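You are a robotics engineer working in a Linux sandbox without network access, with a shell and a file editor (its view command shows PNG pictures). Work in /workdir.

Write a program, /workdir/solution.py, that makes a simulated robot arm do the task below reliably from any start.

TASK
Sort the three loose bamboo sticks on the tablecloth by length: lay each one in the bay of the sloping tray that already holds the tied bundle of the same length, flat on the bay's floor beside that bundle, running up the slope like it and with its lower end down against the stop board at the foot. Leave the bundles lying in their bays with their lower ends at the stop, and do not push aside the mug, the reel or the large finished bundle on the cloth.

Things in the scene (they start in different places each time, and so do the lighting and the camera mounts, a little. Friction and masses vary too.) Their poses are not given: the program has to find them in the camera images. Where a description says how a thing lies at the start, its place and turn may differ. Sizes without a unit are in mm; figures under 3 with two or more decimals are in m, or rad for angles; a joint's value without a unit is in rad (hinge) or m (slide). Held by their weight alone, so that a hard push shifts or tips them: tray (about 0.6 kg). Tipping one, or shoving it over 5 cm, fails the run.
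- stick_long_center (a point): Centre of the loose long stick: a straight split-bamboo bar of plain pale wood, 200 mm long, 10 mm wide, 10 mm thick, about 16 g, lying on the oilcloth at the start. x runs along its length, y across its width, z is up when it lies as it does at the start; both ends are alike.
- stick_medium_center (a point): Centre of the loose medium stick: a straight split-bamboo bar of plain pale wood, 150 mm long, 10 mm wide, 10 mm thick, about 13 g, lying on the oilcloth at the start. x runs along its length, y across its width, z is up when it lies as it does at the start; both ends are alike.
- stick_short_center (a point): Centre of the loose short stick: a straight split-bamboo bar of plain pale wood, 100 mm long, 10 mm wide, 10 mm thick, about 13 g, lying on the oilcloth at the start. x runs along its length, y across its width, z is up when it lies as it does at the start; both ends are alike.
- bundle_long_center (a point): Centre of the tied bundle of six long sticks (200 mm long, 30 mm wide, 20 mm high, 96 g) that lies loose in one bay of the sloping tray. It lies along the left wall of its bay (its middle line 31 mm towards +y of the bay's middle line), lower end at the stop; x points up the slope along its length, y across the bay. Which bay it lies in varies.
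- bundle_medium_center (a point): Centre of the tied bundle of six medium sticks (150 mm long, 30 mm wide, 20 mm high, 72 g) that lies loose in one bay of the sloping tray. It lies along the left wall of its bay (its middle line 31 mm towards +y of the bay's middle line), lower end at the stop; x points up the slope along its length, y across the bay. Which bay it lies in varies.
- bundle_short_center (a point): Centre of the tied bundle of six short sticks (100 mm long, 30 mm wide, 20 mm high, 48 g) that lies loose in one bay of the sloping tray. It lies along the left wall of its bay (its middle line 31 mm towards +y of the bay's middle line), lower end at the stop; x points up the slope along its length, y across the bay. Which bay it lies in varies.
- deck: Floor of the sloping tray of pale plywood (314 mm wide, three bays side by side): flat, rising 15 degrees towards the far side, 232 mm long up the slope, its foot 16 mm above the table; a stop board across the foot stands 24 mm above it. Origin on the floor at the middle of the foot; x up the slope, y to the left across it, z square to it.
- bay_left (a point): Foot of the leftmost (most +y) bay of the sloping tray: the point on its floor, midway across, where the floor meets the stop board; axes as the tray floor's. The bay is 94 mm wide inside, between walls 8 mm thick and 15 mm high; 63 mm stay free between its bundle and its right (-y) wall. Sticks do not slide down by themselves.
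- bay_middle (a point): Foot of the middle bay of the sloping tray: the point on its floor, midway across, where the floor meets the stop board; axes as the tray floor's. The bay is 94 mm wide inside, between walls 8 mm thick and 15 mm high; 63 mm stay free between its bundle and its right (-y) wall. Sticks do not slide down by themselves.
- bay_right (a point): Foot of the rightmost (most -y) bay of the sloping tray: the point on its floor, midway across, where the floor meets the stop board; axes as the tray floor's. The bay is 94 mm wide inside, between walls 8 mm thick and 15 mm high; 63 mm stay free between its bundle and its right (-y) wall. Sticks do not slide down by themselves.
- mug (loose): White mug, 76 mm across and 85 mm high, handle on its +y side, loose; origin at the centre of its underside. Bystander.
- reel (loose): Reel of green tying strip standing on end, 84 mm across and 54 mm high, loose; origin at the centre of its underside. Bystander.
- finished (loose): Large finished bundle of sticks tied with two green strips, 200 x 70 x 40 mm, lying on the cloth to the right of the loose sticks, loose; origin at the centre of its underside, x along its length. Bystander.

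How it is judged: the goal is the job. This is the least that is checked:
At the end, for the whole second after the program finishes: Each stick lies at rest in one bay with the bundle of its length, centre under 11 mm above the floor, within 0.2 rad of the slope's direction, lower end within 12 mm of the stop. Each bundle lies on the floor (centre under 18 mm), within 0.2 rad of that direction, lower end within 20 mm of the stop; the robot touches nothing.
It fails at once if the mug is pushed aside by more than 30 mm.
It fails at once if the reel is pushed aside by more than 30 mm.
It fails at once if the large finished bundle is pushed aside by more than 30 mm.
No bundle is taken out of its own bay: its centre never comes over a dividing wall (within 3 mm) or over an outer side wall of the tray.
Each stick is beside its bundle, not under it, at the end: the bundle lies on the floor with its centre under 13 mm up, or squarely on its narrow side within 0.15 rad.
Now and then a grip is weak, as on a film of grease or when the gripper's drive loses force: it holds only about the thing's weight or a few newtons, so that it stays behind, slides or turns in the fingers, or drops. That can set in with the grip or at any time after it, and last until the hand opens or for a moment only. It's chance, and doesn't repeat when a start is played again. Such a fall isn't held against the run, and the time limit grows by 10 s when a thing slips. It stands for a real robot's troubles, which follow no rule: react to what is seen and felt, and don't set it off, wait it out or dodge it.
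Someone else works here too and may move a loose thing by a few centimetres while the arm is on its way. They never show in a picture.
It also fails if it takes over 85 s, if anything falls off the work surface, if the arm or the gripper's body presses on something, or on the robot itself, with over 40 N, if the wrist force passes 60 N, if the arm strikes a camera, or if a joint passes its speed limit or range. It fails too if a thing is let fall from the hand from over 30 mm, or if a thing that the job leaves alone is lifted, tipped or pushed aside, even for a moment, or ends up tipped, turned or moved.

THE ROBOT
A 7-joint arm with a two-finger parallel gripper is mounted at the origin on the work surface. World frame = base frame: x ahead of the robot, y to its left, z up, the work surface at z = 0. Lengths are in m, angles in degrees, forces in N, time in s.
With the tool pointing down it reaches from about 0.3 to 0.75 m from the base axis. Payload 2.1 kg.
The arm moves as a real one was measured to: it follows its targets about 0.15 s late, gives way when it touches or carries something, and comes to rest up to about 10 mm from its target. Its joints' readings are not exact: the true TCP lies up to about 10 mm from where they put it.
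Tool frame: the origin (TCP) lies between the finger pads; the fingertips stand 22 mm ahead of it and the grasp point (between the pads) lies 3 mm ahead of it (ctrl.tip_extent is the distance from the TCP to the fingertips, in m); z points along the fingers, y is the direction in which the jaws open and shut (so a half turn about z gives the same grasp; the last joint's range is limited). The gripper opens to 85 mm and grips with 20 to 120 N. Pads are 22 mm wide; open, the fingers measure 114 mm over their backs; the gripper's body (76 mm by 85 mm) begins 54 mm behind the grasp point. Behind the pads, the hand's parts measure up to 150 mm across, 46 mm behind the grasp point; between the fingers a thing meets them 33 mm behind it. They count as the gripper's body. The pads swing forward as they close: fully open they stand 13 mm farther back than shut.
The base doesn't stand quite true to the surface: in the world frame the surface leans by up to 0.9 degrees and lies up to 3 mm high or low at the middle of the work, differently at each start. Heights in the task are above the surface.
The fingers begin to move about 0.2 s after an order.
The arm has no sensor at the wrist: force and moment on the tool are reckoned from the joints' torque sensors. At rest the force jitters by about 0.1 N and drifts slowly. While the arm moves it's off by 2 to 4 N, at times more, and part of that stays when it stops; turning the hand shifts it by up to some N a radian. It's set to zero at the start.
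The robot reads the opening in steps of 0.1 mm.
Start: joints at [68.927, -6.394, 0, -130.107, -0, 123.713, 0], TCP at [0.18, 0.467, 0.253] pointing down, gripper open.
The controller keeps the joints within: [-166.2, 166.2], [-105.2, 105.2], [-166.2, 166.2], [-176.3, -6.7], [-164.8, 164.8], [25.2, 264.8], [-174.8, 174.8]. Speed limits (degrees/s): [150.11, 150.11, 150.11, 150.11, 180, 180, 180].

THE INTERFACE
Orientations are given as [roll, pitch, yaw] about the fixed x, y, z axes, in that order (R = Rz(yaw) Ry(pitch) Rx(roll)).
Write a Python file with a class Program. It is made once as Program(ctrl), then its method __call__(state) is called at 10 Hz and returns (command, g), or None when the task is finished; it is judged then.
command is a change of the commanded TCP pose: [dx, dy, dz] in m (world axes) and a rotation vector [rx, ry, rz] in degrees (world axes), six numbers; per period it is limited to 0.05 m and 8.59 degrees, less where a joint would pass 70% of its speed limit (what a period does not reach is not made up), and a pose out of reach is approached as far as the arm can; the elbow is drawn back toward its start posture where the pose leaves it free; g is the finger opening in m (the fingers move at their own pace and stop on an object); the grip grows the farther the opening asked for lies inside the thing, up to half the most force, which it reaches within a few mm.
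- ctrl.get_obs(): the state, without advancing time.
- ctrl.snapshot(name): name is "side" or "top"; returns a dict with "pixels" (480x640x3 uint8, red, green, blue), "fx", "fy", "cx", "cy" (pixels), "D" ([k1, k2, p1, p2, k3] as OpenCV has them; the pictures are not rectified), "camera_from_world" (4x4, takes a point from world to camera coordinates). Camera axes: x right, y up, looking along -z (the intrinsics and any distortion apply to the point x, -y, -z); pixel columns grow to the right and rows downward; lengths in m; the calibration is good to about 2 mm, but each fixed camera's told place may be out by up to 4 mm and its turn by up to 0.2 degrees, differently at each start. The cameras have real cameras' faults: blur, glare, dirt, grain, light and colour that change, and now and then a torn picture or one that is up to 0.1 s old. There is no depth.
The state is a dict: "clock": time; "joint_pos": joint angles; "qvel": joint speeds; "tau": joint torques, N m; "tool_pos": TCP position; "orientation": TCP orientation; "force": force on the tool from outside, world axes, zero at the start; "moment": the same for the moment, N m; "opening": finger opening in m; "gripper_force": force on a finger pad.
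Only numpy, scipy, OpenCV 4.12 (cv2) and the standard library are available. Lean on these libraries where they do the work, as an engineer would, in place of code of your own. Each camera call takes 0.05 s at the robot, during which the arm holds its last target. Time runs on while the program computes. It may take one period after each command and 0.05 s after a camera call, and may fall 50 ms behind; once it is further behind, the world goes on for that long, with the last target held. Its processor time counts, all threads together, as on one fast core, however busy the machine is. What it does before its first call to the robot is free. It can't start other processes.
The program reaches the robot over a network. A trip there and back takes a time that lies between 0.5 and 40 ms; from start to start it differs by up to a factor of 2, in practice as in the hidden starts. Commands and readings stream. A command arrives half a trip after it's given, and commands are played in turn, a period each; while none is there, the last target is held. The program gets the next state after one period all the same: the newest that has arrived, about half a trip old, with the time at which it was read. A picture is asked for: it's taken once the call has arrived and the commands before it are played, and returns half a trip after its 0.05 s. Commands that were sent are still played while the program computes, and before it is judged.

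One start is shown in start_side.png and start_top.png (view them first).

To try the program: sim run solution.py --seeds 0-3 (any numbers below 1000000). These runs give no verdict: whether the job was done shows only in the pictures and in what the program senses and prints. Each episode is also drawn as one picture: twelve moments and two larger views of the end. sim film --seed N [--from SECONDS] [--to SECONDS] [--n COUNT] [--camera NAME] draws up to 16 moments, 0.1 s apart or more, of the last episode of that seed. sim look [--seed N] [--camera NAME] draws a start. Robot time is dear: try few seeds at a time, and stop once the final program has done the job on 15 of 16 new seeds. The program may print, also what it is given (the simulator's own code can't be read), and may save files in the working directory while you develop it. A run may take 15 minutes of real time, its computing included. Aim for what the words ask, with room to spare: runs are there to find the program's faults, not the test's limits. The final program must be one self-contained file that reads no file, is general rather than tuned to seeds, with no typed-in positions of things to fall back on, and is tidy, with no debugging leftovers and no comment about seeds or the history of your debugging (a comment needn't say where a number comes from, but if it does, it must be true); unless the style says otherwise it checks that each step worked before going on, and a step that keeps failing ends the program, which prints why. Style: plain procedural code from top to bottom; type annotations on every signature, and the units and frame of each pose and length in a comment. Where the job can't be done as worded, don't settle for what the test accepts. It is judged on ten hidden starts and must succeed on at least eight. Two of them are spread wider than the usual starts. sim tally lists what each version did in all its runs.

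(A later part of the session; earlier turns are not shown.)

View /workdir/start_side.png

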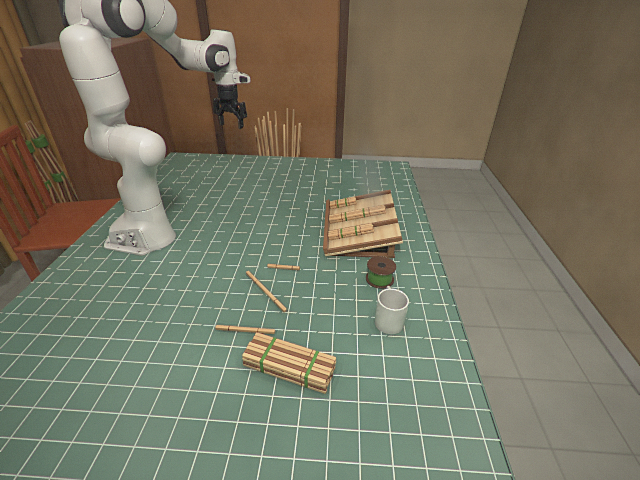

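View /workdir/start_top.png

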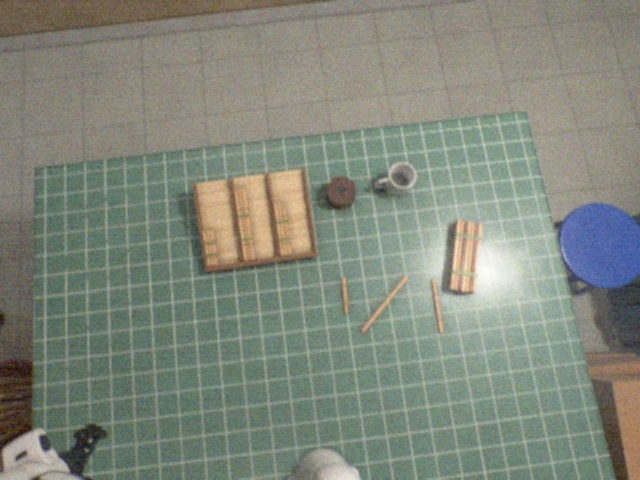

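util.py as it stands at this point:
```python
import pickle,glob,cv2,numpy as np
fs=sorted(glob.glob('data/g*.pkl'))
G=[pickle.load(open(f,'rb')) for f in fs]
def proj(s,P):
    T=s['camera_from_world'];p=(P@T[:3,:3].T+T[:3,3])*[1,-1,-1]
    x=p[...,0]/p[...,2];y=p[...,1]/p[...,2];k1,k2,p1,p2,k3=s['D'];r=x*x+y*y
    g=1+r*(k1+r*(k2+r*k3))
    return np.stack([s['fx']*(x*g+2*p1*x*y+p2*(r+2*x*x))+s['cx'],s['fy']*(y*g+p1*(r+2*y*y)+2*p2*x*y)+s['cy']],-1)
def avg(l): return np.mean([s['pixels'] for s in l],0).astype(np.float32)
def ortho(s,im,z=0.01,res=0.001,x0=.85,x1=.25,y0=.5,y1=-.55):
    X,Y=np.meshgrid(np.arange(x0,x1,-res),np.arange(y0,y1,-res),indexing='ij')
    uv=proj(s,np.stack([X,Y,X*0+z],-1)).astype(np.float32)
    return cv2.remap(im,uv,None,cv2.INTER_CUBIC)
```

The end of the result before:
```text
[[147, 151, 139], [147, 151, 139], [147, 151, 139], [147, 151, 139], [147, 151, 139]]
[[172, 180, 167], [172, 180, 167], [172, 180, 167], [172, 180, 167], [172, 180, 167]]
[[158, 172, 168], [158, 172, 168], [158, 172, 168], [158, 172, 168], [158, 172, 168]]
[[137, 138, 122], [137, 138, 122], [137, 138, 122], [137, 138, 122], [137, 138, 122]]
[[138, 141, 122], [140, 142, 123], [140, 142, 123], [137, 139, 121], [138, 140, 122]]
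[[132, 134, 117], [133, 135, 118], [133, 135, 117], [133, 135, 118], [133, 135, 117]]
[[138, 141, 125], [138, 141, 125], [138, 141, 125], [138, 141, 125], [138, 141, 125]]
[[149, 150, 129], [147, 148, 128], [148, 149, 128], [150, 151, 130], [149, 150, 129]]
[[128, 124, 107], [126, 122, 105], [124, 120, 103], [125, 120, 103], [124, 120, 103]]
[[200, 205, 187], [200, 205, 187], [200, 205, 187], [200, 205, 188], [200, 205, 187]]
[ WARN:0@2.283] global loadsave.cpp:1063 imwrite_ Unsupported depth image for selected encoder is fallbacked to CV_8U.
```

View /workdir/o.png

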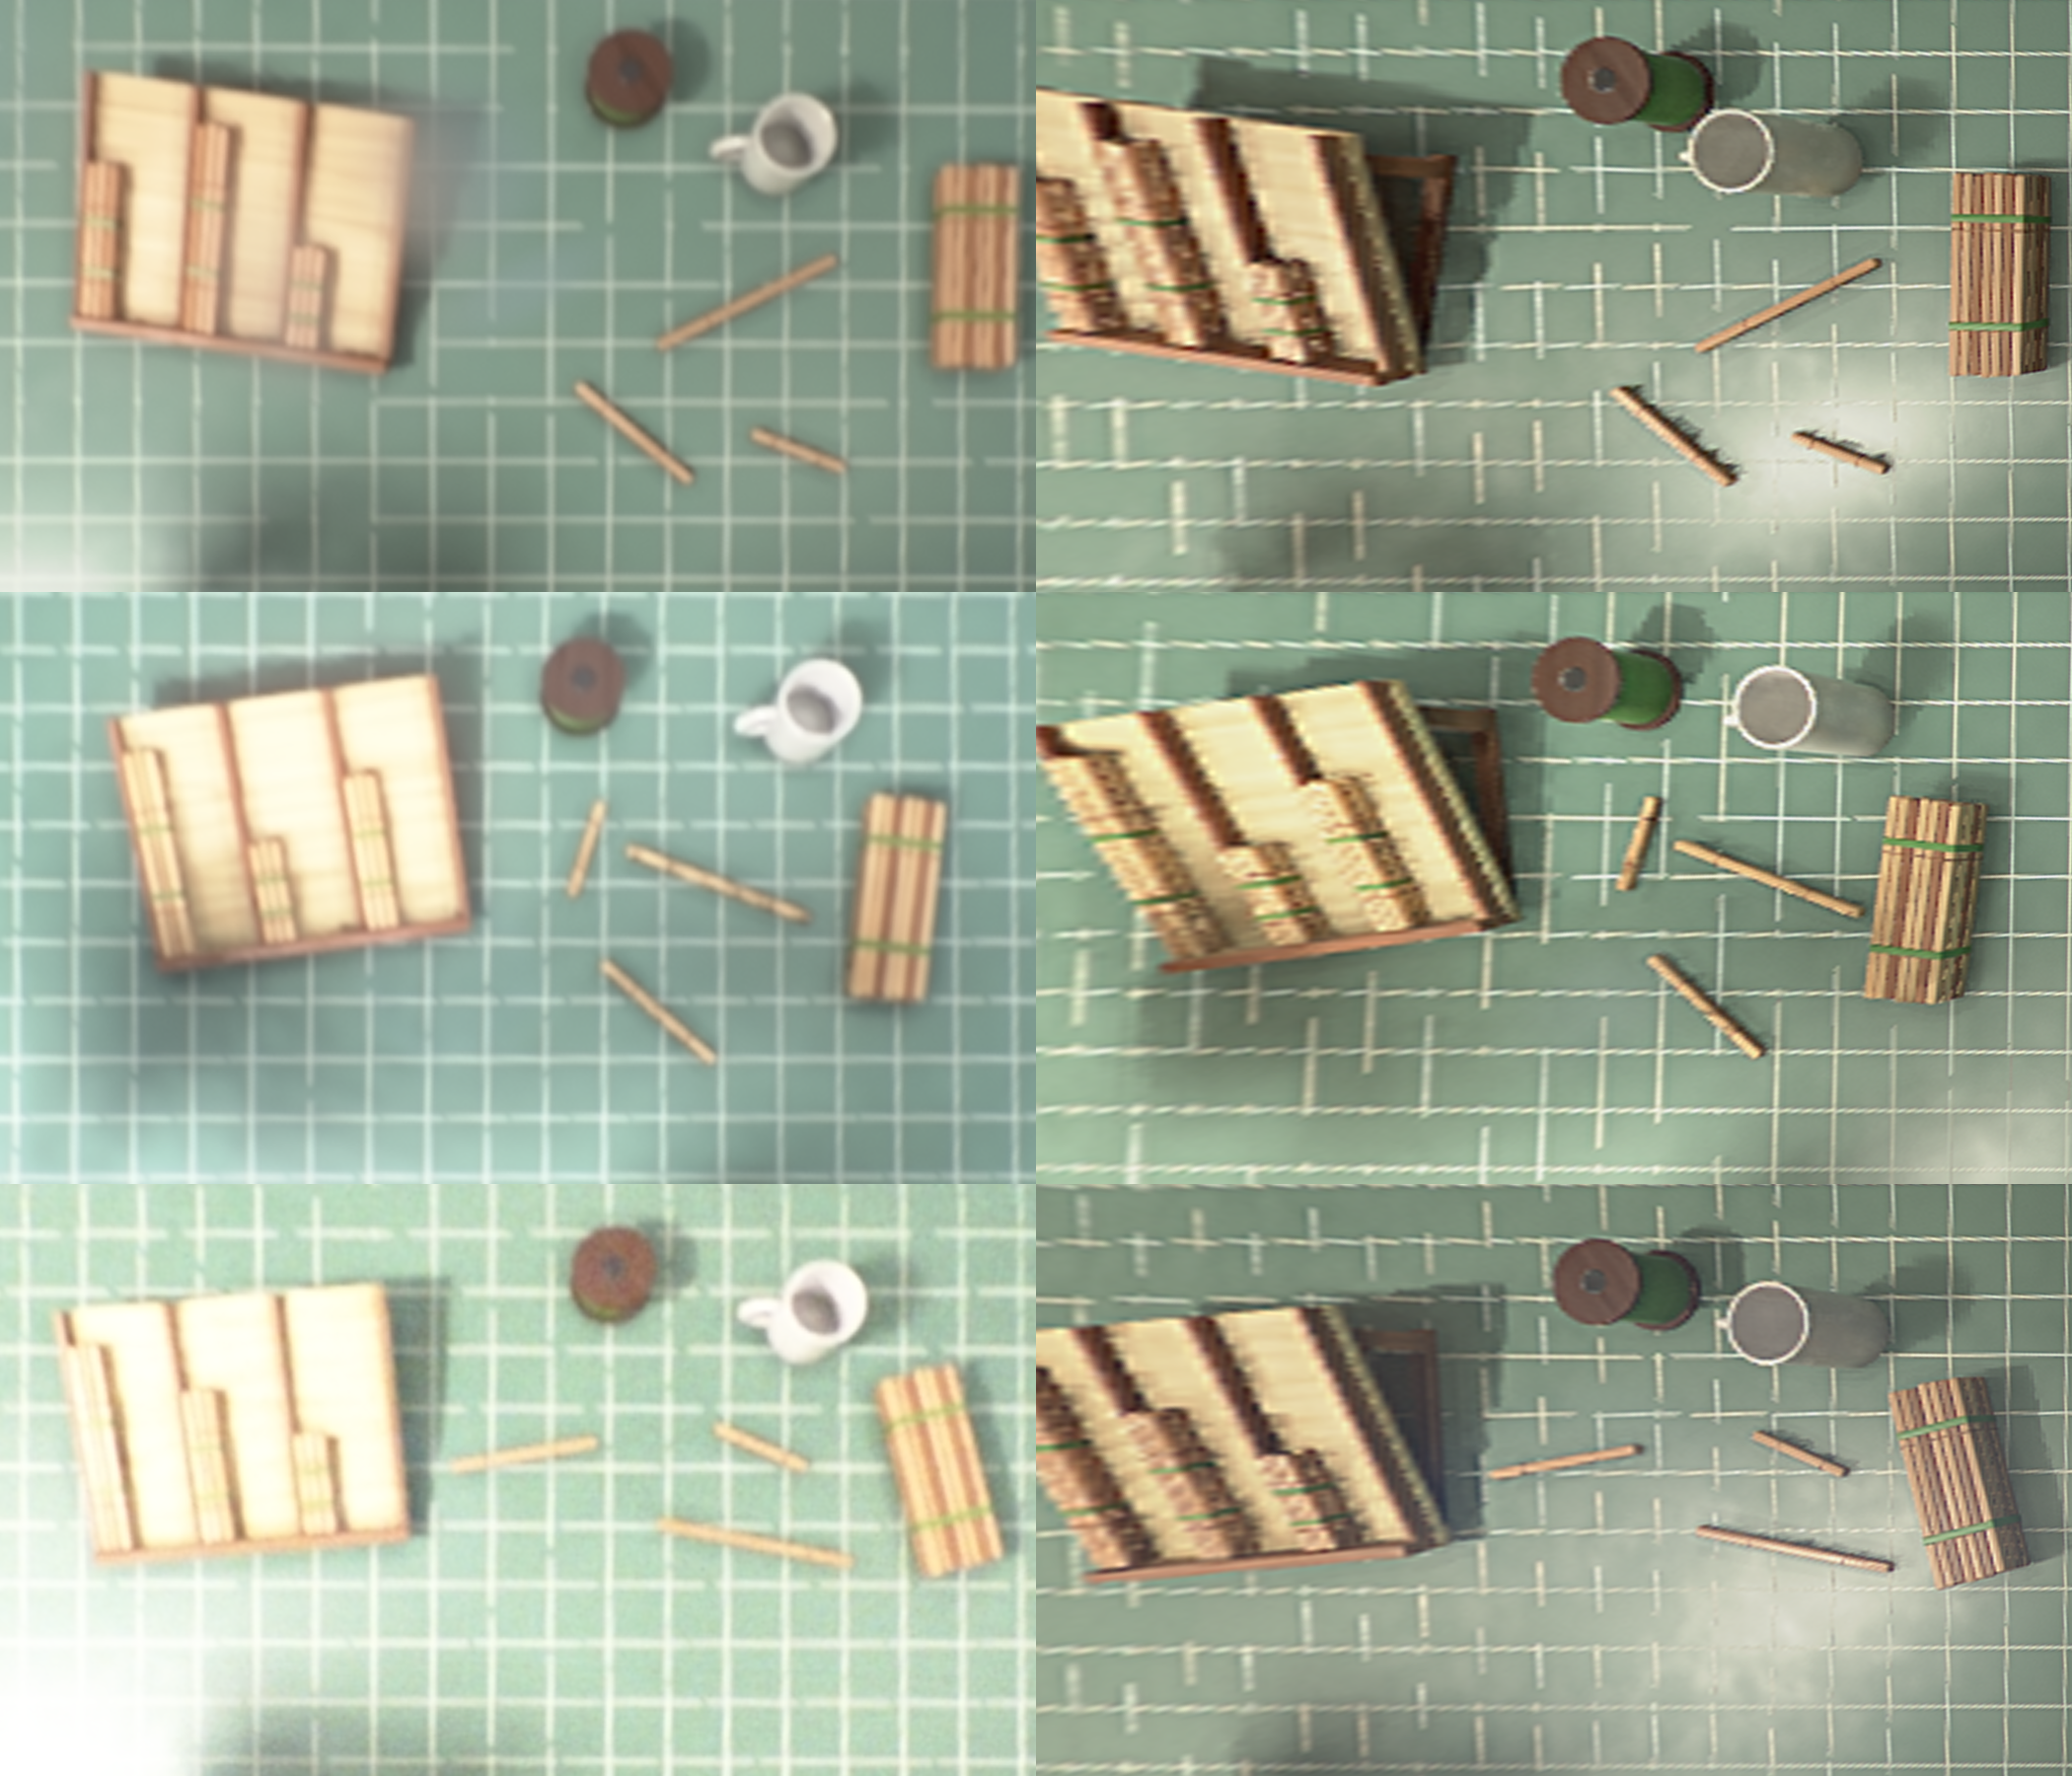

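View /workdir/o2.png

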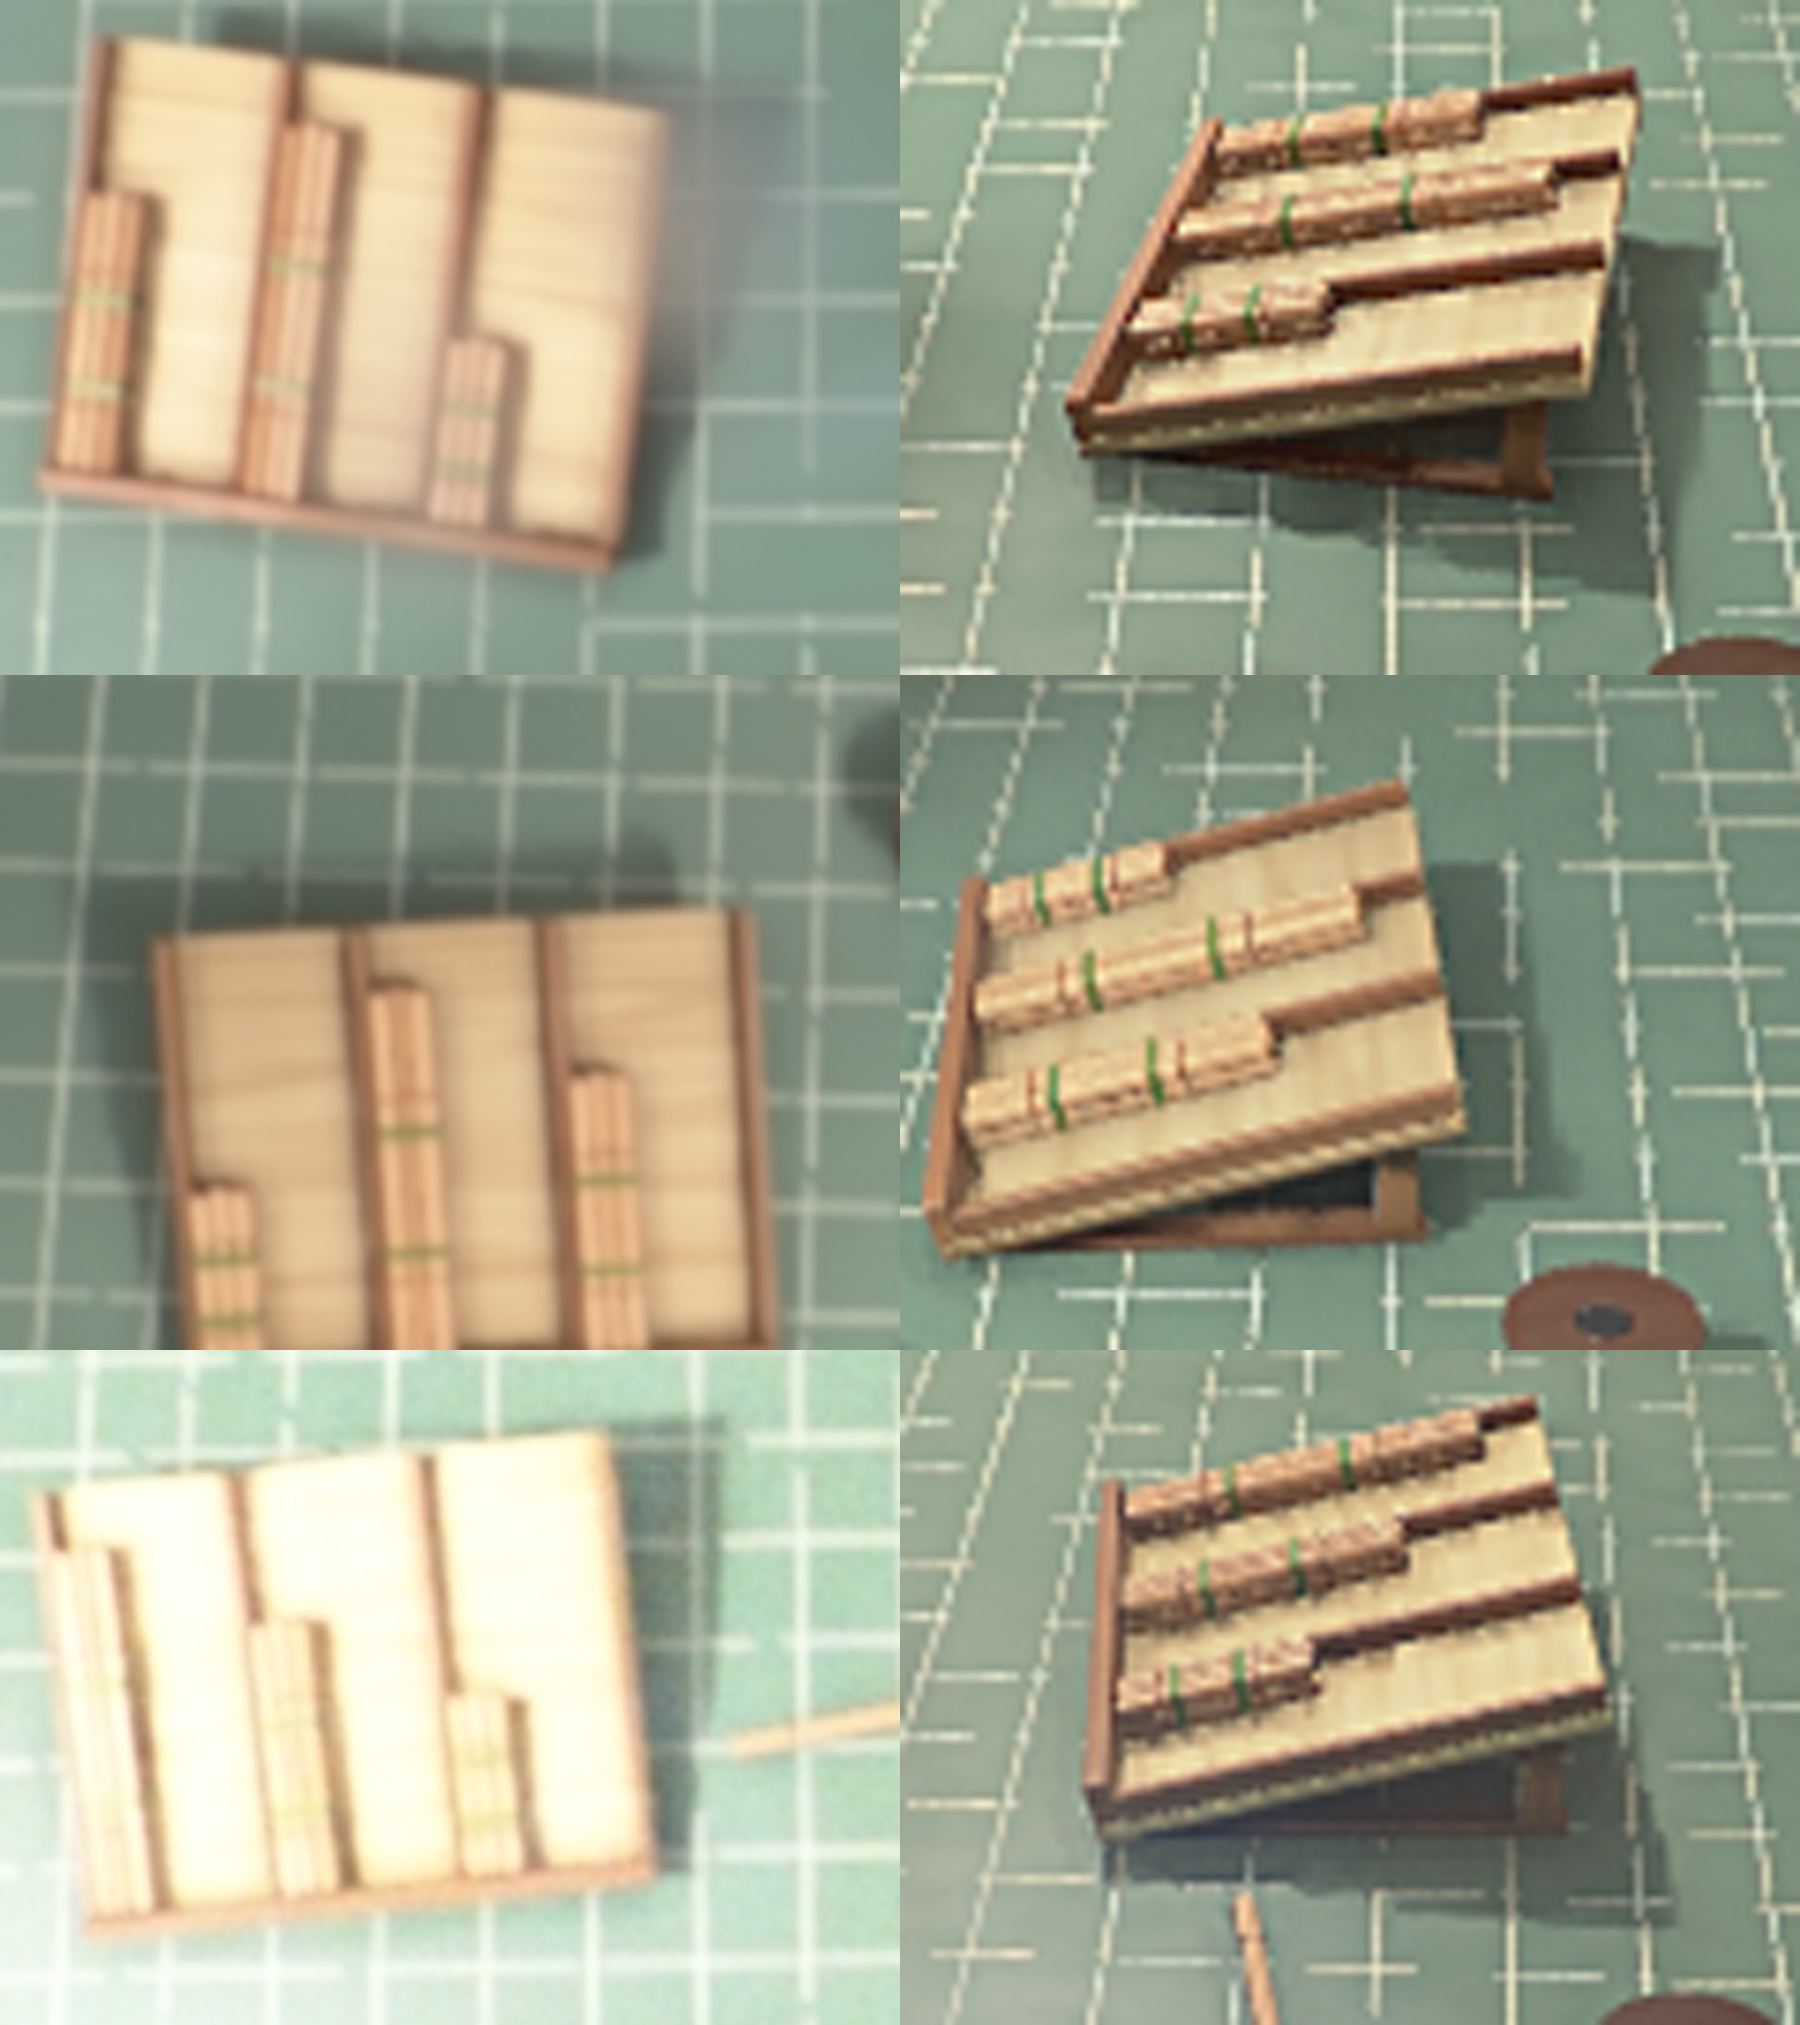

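```bash
cd /workdir; cat > t1.py <<'E'
from util import *
def feats(s,im):
    o=ortho(s,im,0,0.004).reshape(-1,3)
    med=np.median(o,0)
    lg=np.log(o+10); 
    im=im
    # cloth plane
    n=np.cross(med,[1,1,1]); n/=np.linalg.norm(n)
    keep=(o[:,1]>o[:,0]*0.97)&(o.max(1)<250)
    for it in range(3):
        w,v=np.linalg.eigh(o[keep].T@o[keep]); n=v[:,0]*np.sign(v[0,0]-v[2,0])
        r=o@n; sd=1.5*np.median(abs(r)); keep=(abs(r)<2.5*sd)&(o.max(1)<250)
    print(med.round(),n.round(2),sd.round(2))
    return im@n/med.mean(), (im[...,0]-im[...,1])/med.mean()
for n in ('top','side'):
  rows=[]
  for g in G:
    s=g[n][0]; im=np.median([s['pixels'] for s in g[n][:3]],0).astype(np.float32)
    a,b=feats(s,im)
    rows.append(np.hstack([np.clip(ortho(s,x.astype(np.float32),res=.002)*400+80,0,255) for x in (a,b)]))
  cv2.imwrite(f'f_{n}.png',np.hstack([np.vstack(rows[:5]),np.vstack(rows[5:])]).astype(np.uint8))
E
python3 t1.py
```

View /workdir/f_top.png

View /workdir/f_side.png

```text
[136. 153. 136.] [ 0.14  0.59 -0.79] 1.56
[159. 182. 168.] [ 0.04  0.67 -0.74] 1.99
[156. 184. 177.] [ 0.1   0.65 -0.75] 1.71
[132. 146. 128.] [ 0.11  0.6  -0.79] 1.33
[129. 144. 124.] [ 0.17  0.56 -0.81] 1.2
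[126. 138. 116.] [ 0.25  0.5  -0.83] 2.48
[131. 144. 123.] [ 0.14  0.58 -0.8 ] 1.13
[149. 158. 137.] [-0.1   0.71 -0.7 ] 3.32
[138. 152. 131.] [ 0.2   0.54 -0.82] 1.32
[203. 222. 196.] [ 0.47  0.31 -0.82] 4.88
[137. 151. 129.] [ 0.18  0.55 -0.82] 2.31
[137. 156. 132.] [ 0.01  0.65 -0.76] 3.07
[187. 204. 174.] [ 0.68  0.02 -0.74] 4.75
[120. 129.  99.] [ 0.17  0.51 -0.85] 2.18
[110. 117.  87.] [-0.24  0.72 -0.65] 6.99
[135. 148. 128.] [ 0.18  0.56 -0.81] 2.26
[137. 166. 136.] [ 0.2   0.53 -0.83] 2.58
[71. 80. 66.] [ 0.14  0.56 -0.82] 1.6
[133. 156. 133.] [ 0.2   0.54 -0.82] 2.11
[146. 154. 134.] [ 0.15  0.58 -0.8 ] 3.23
```

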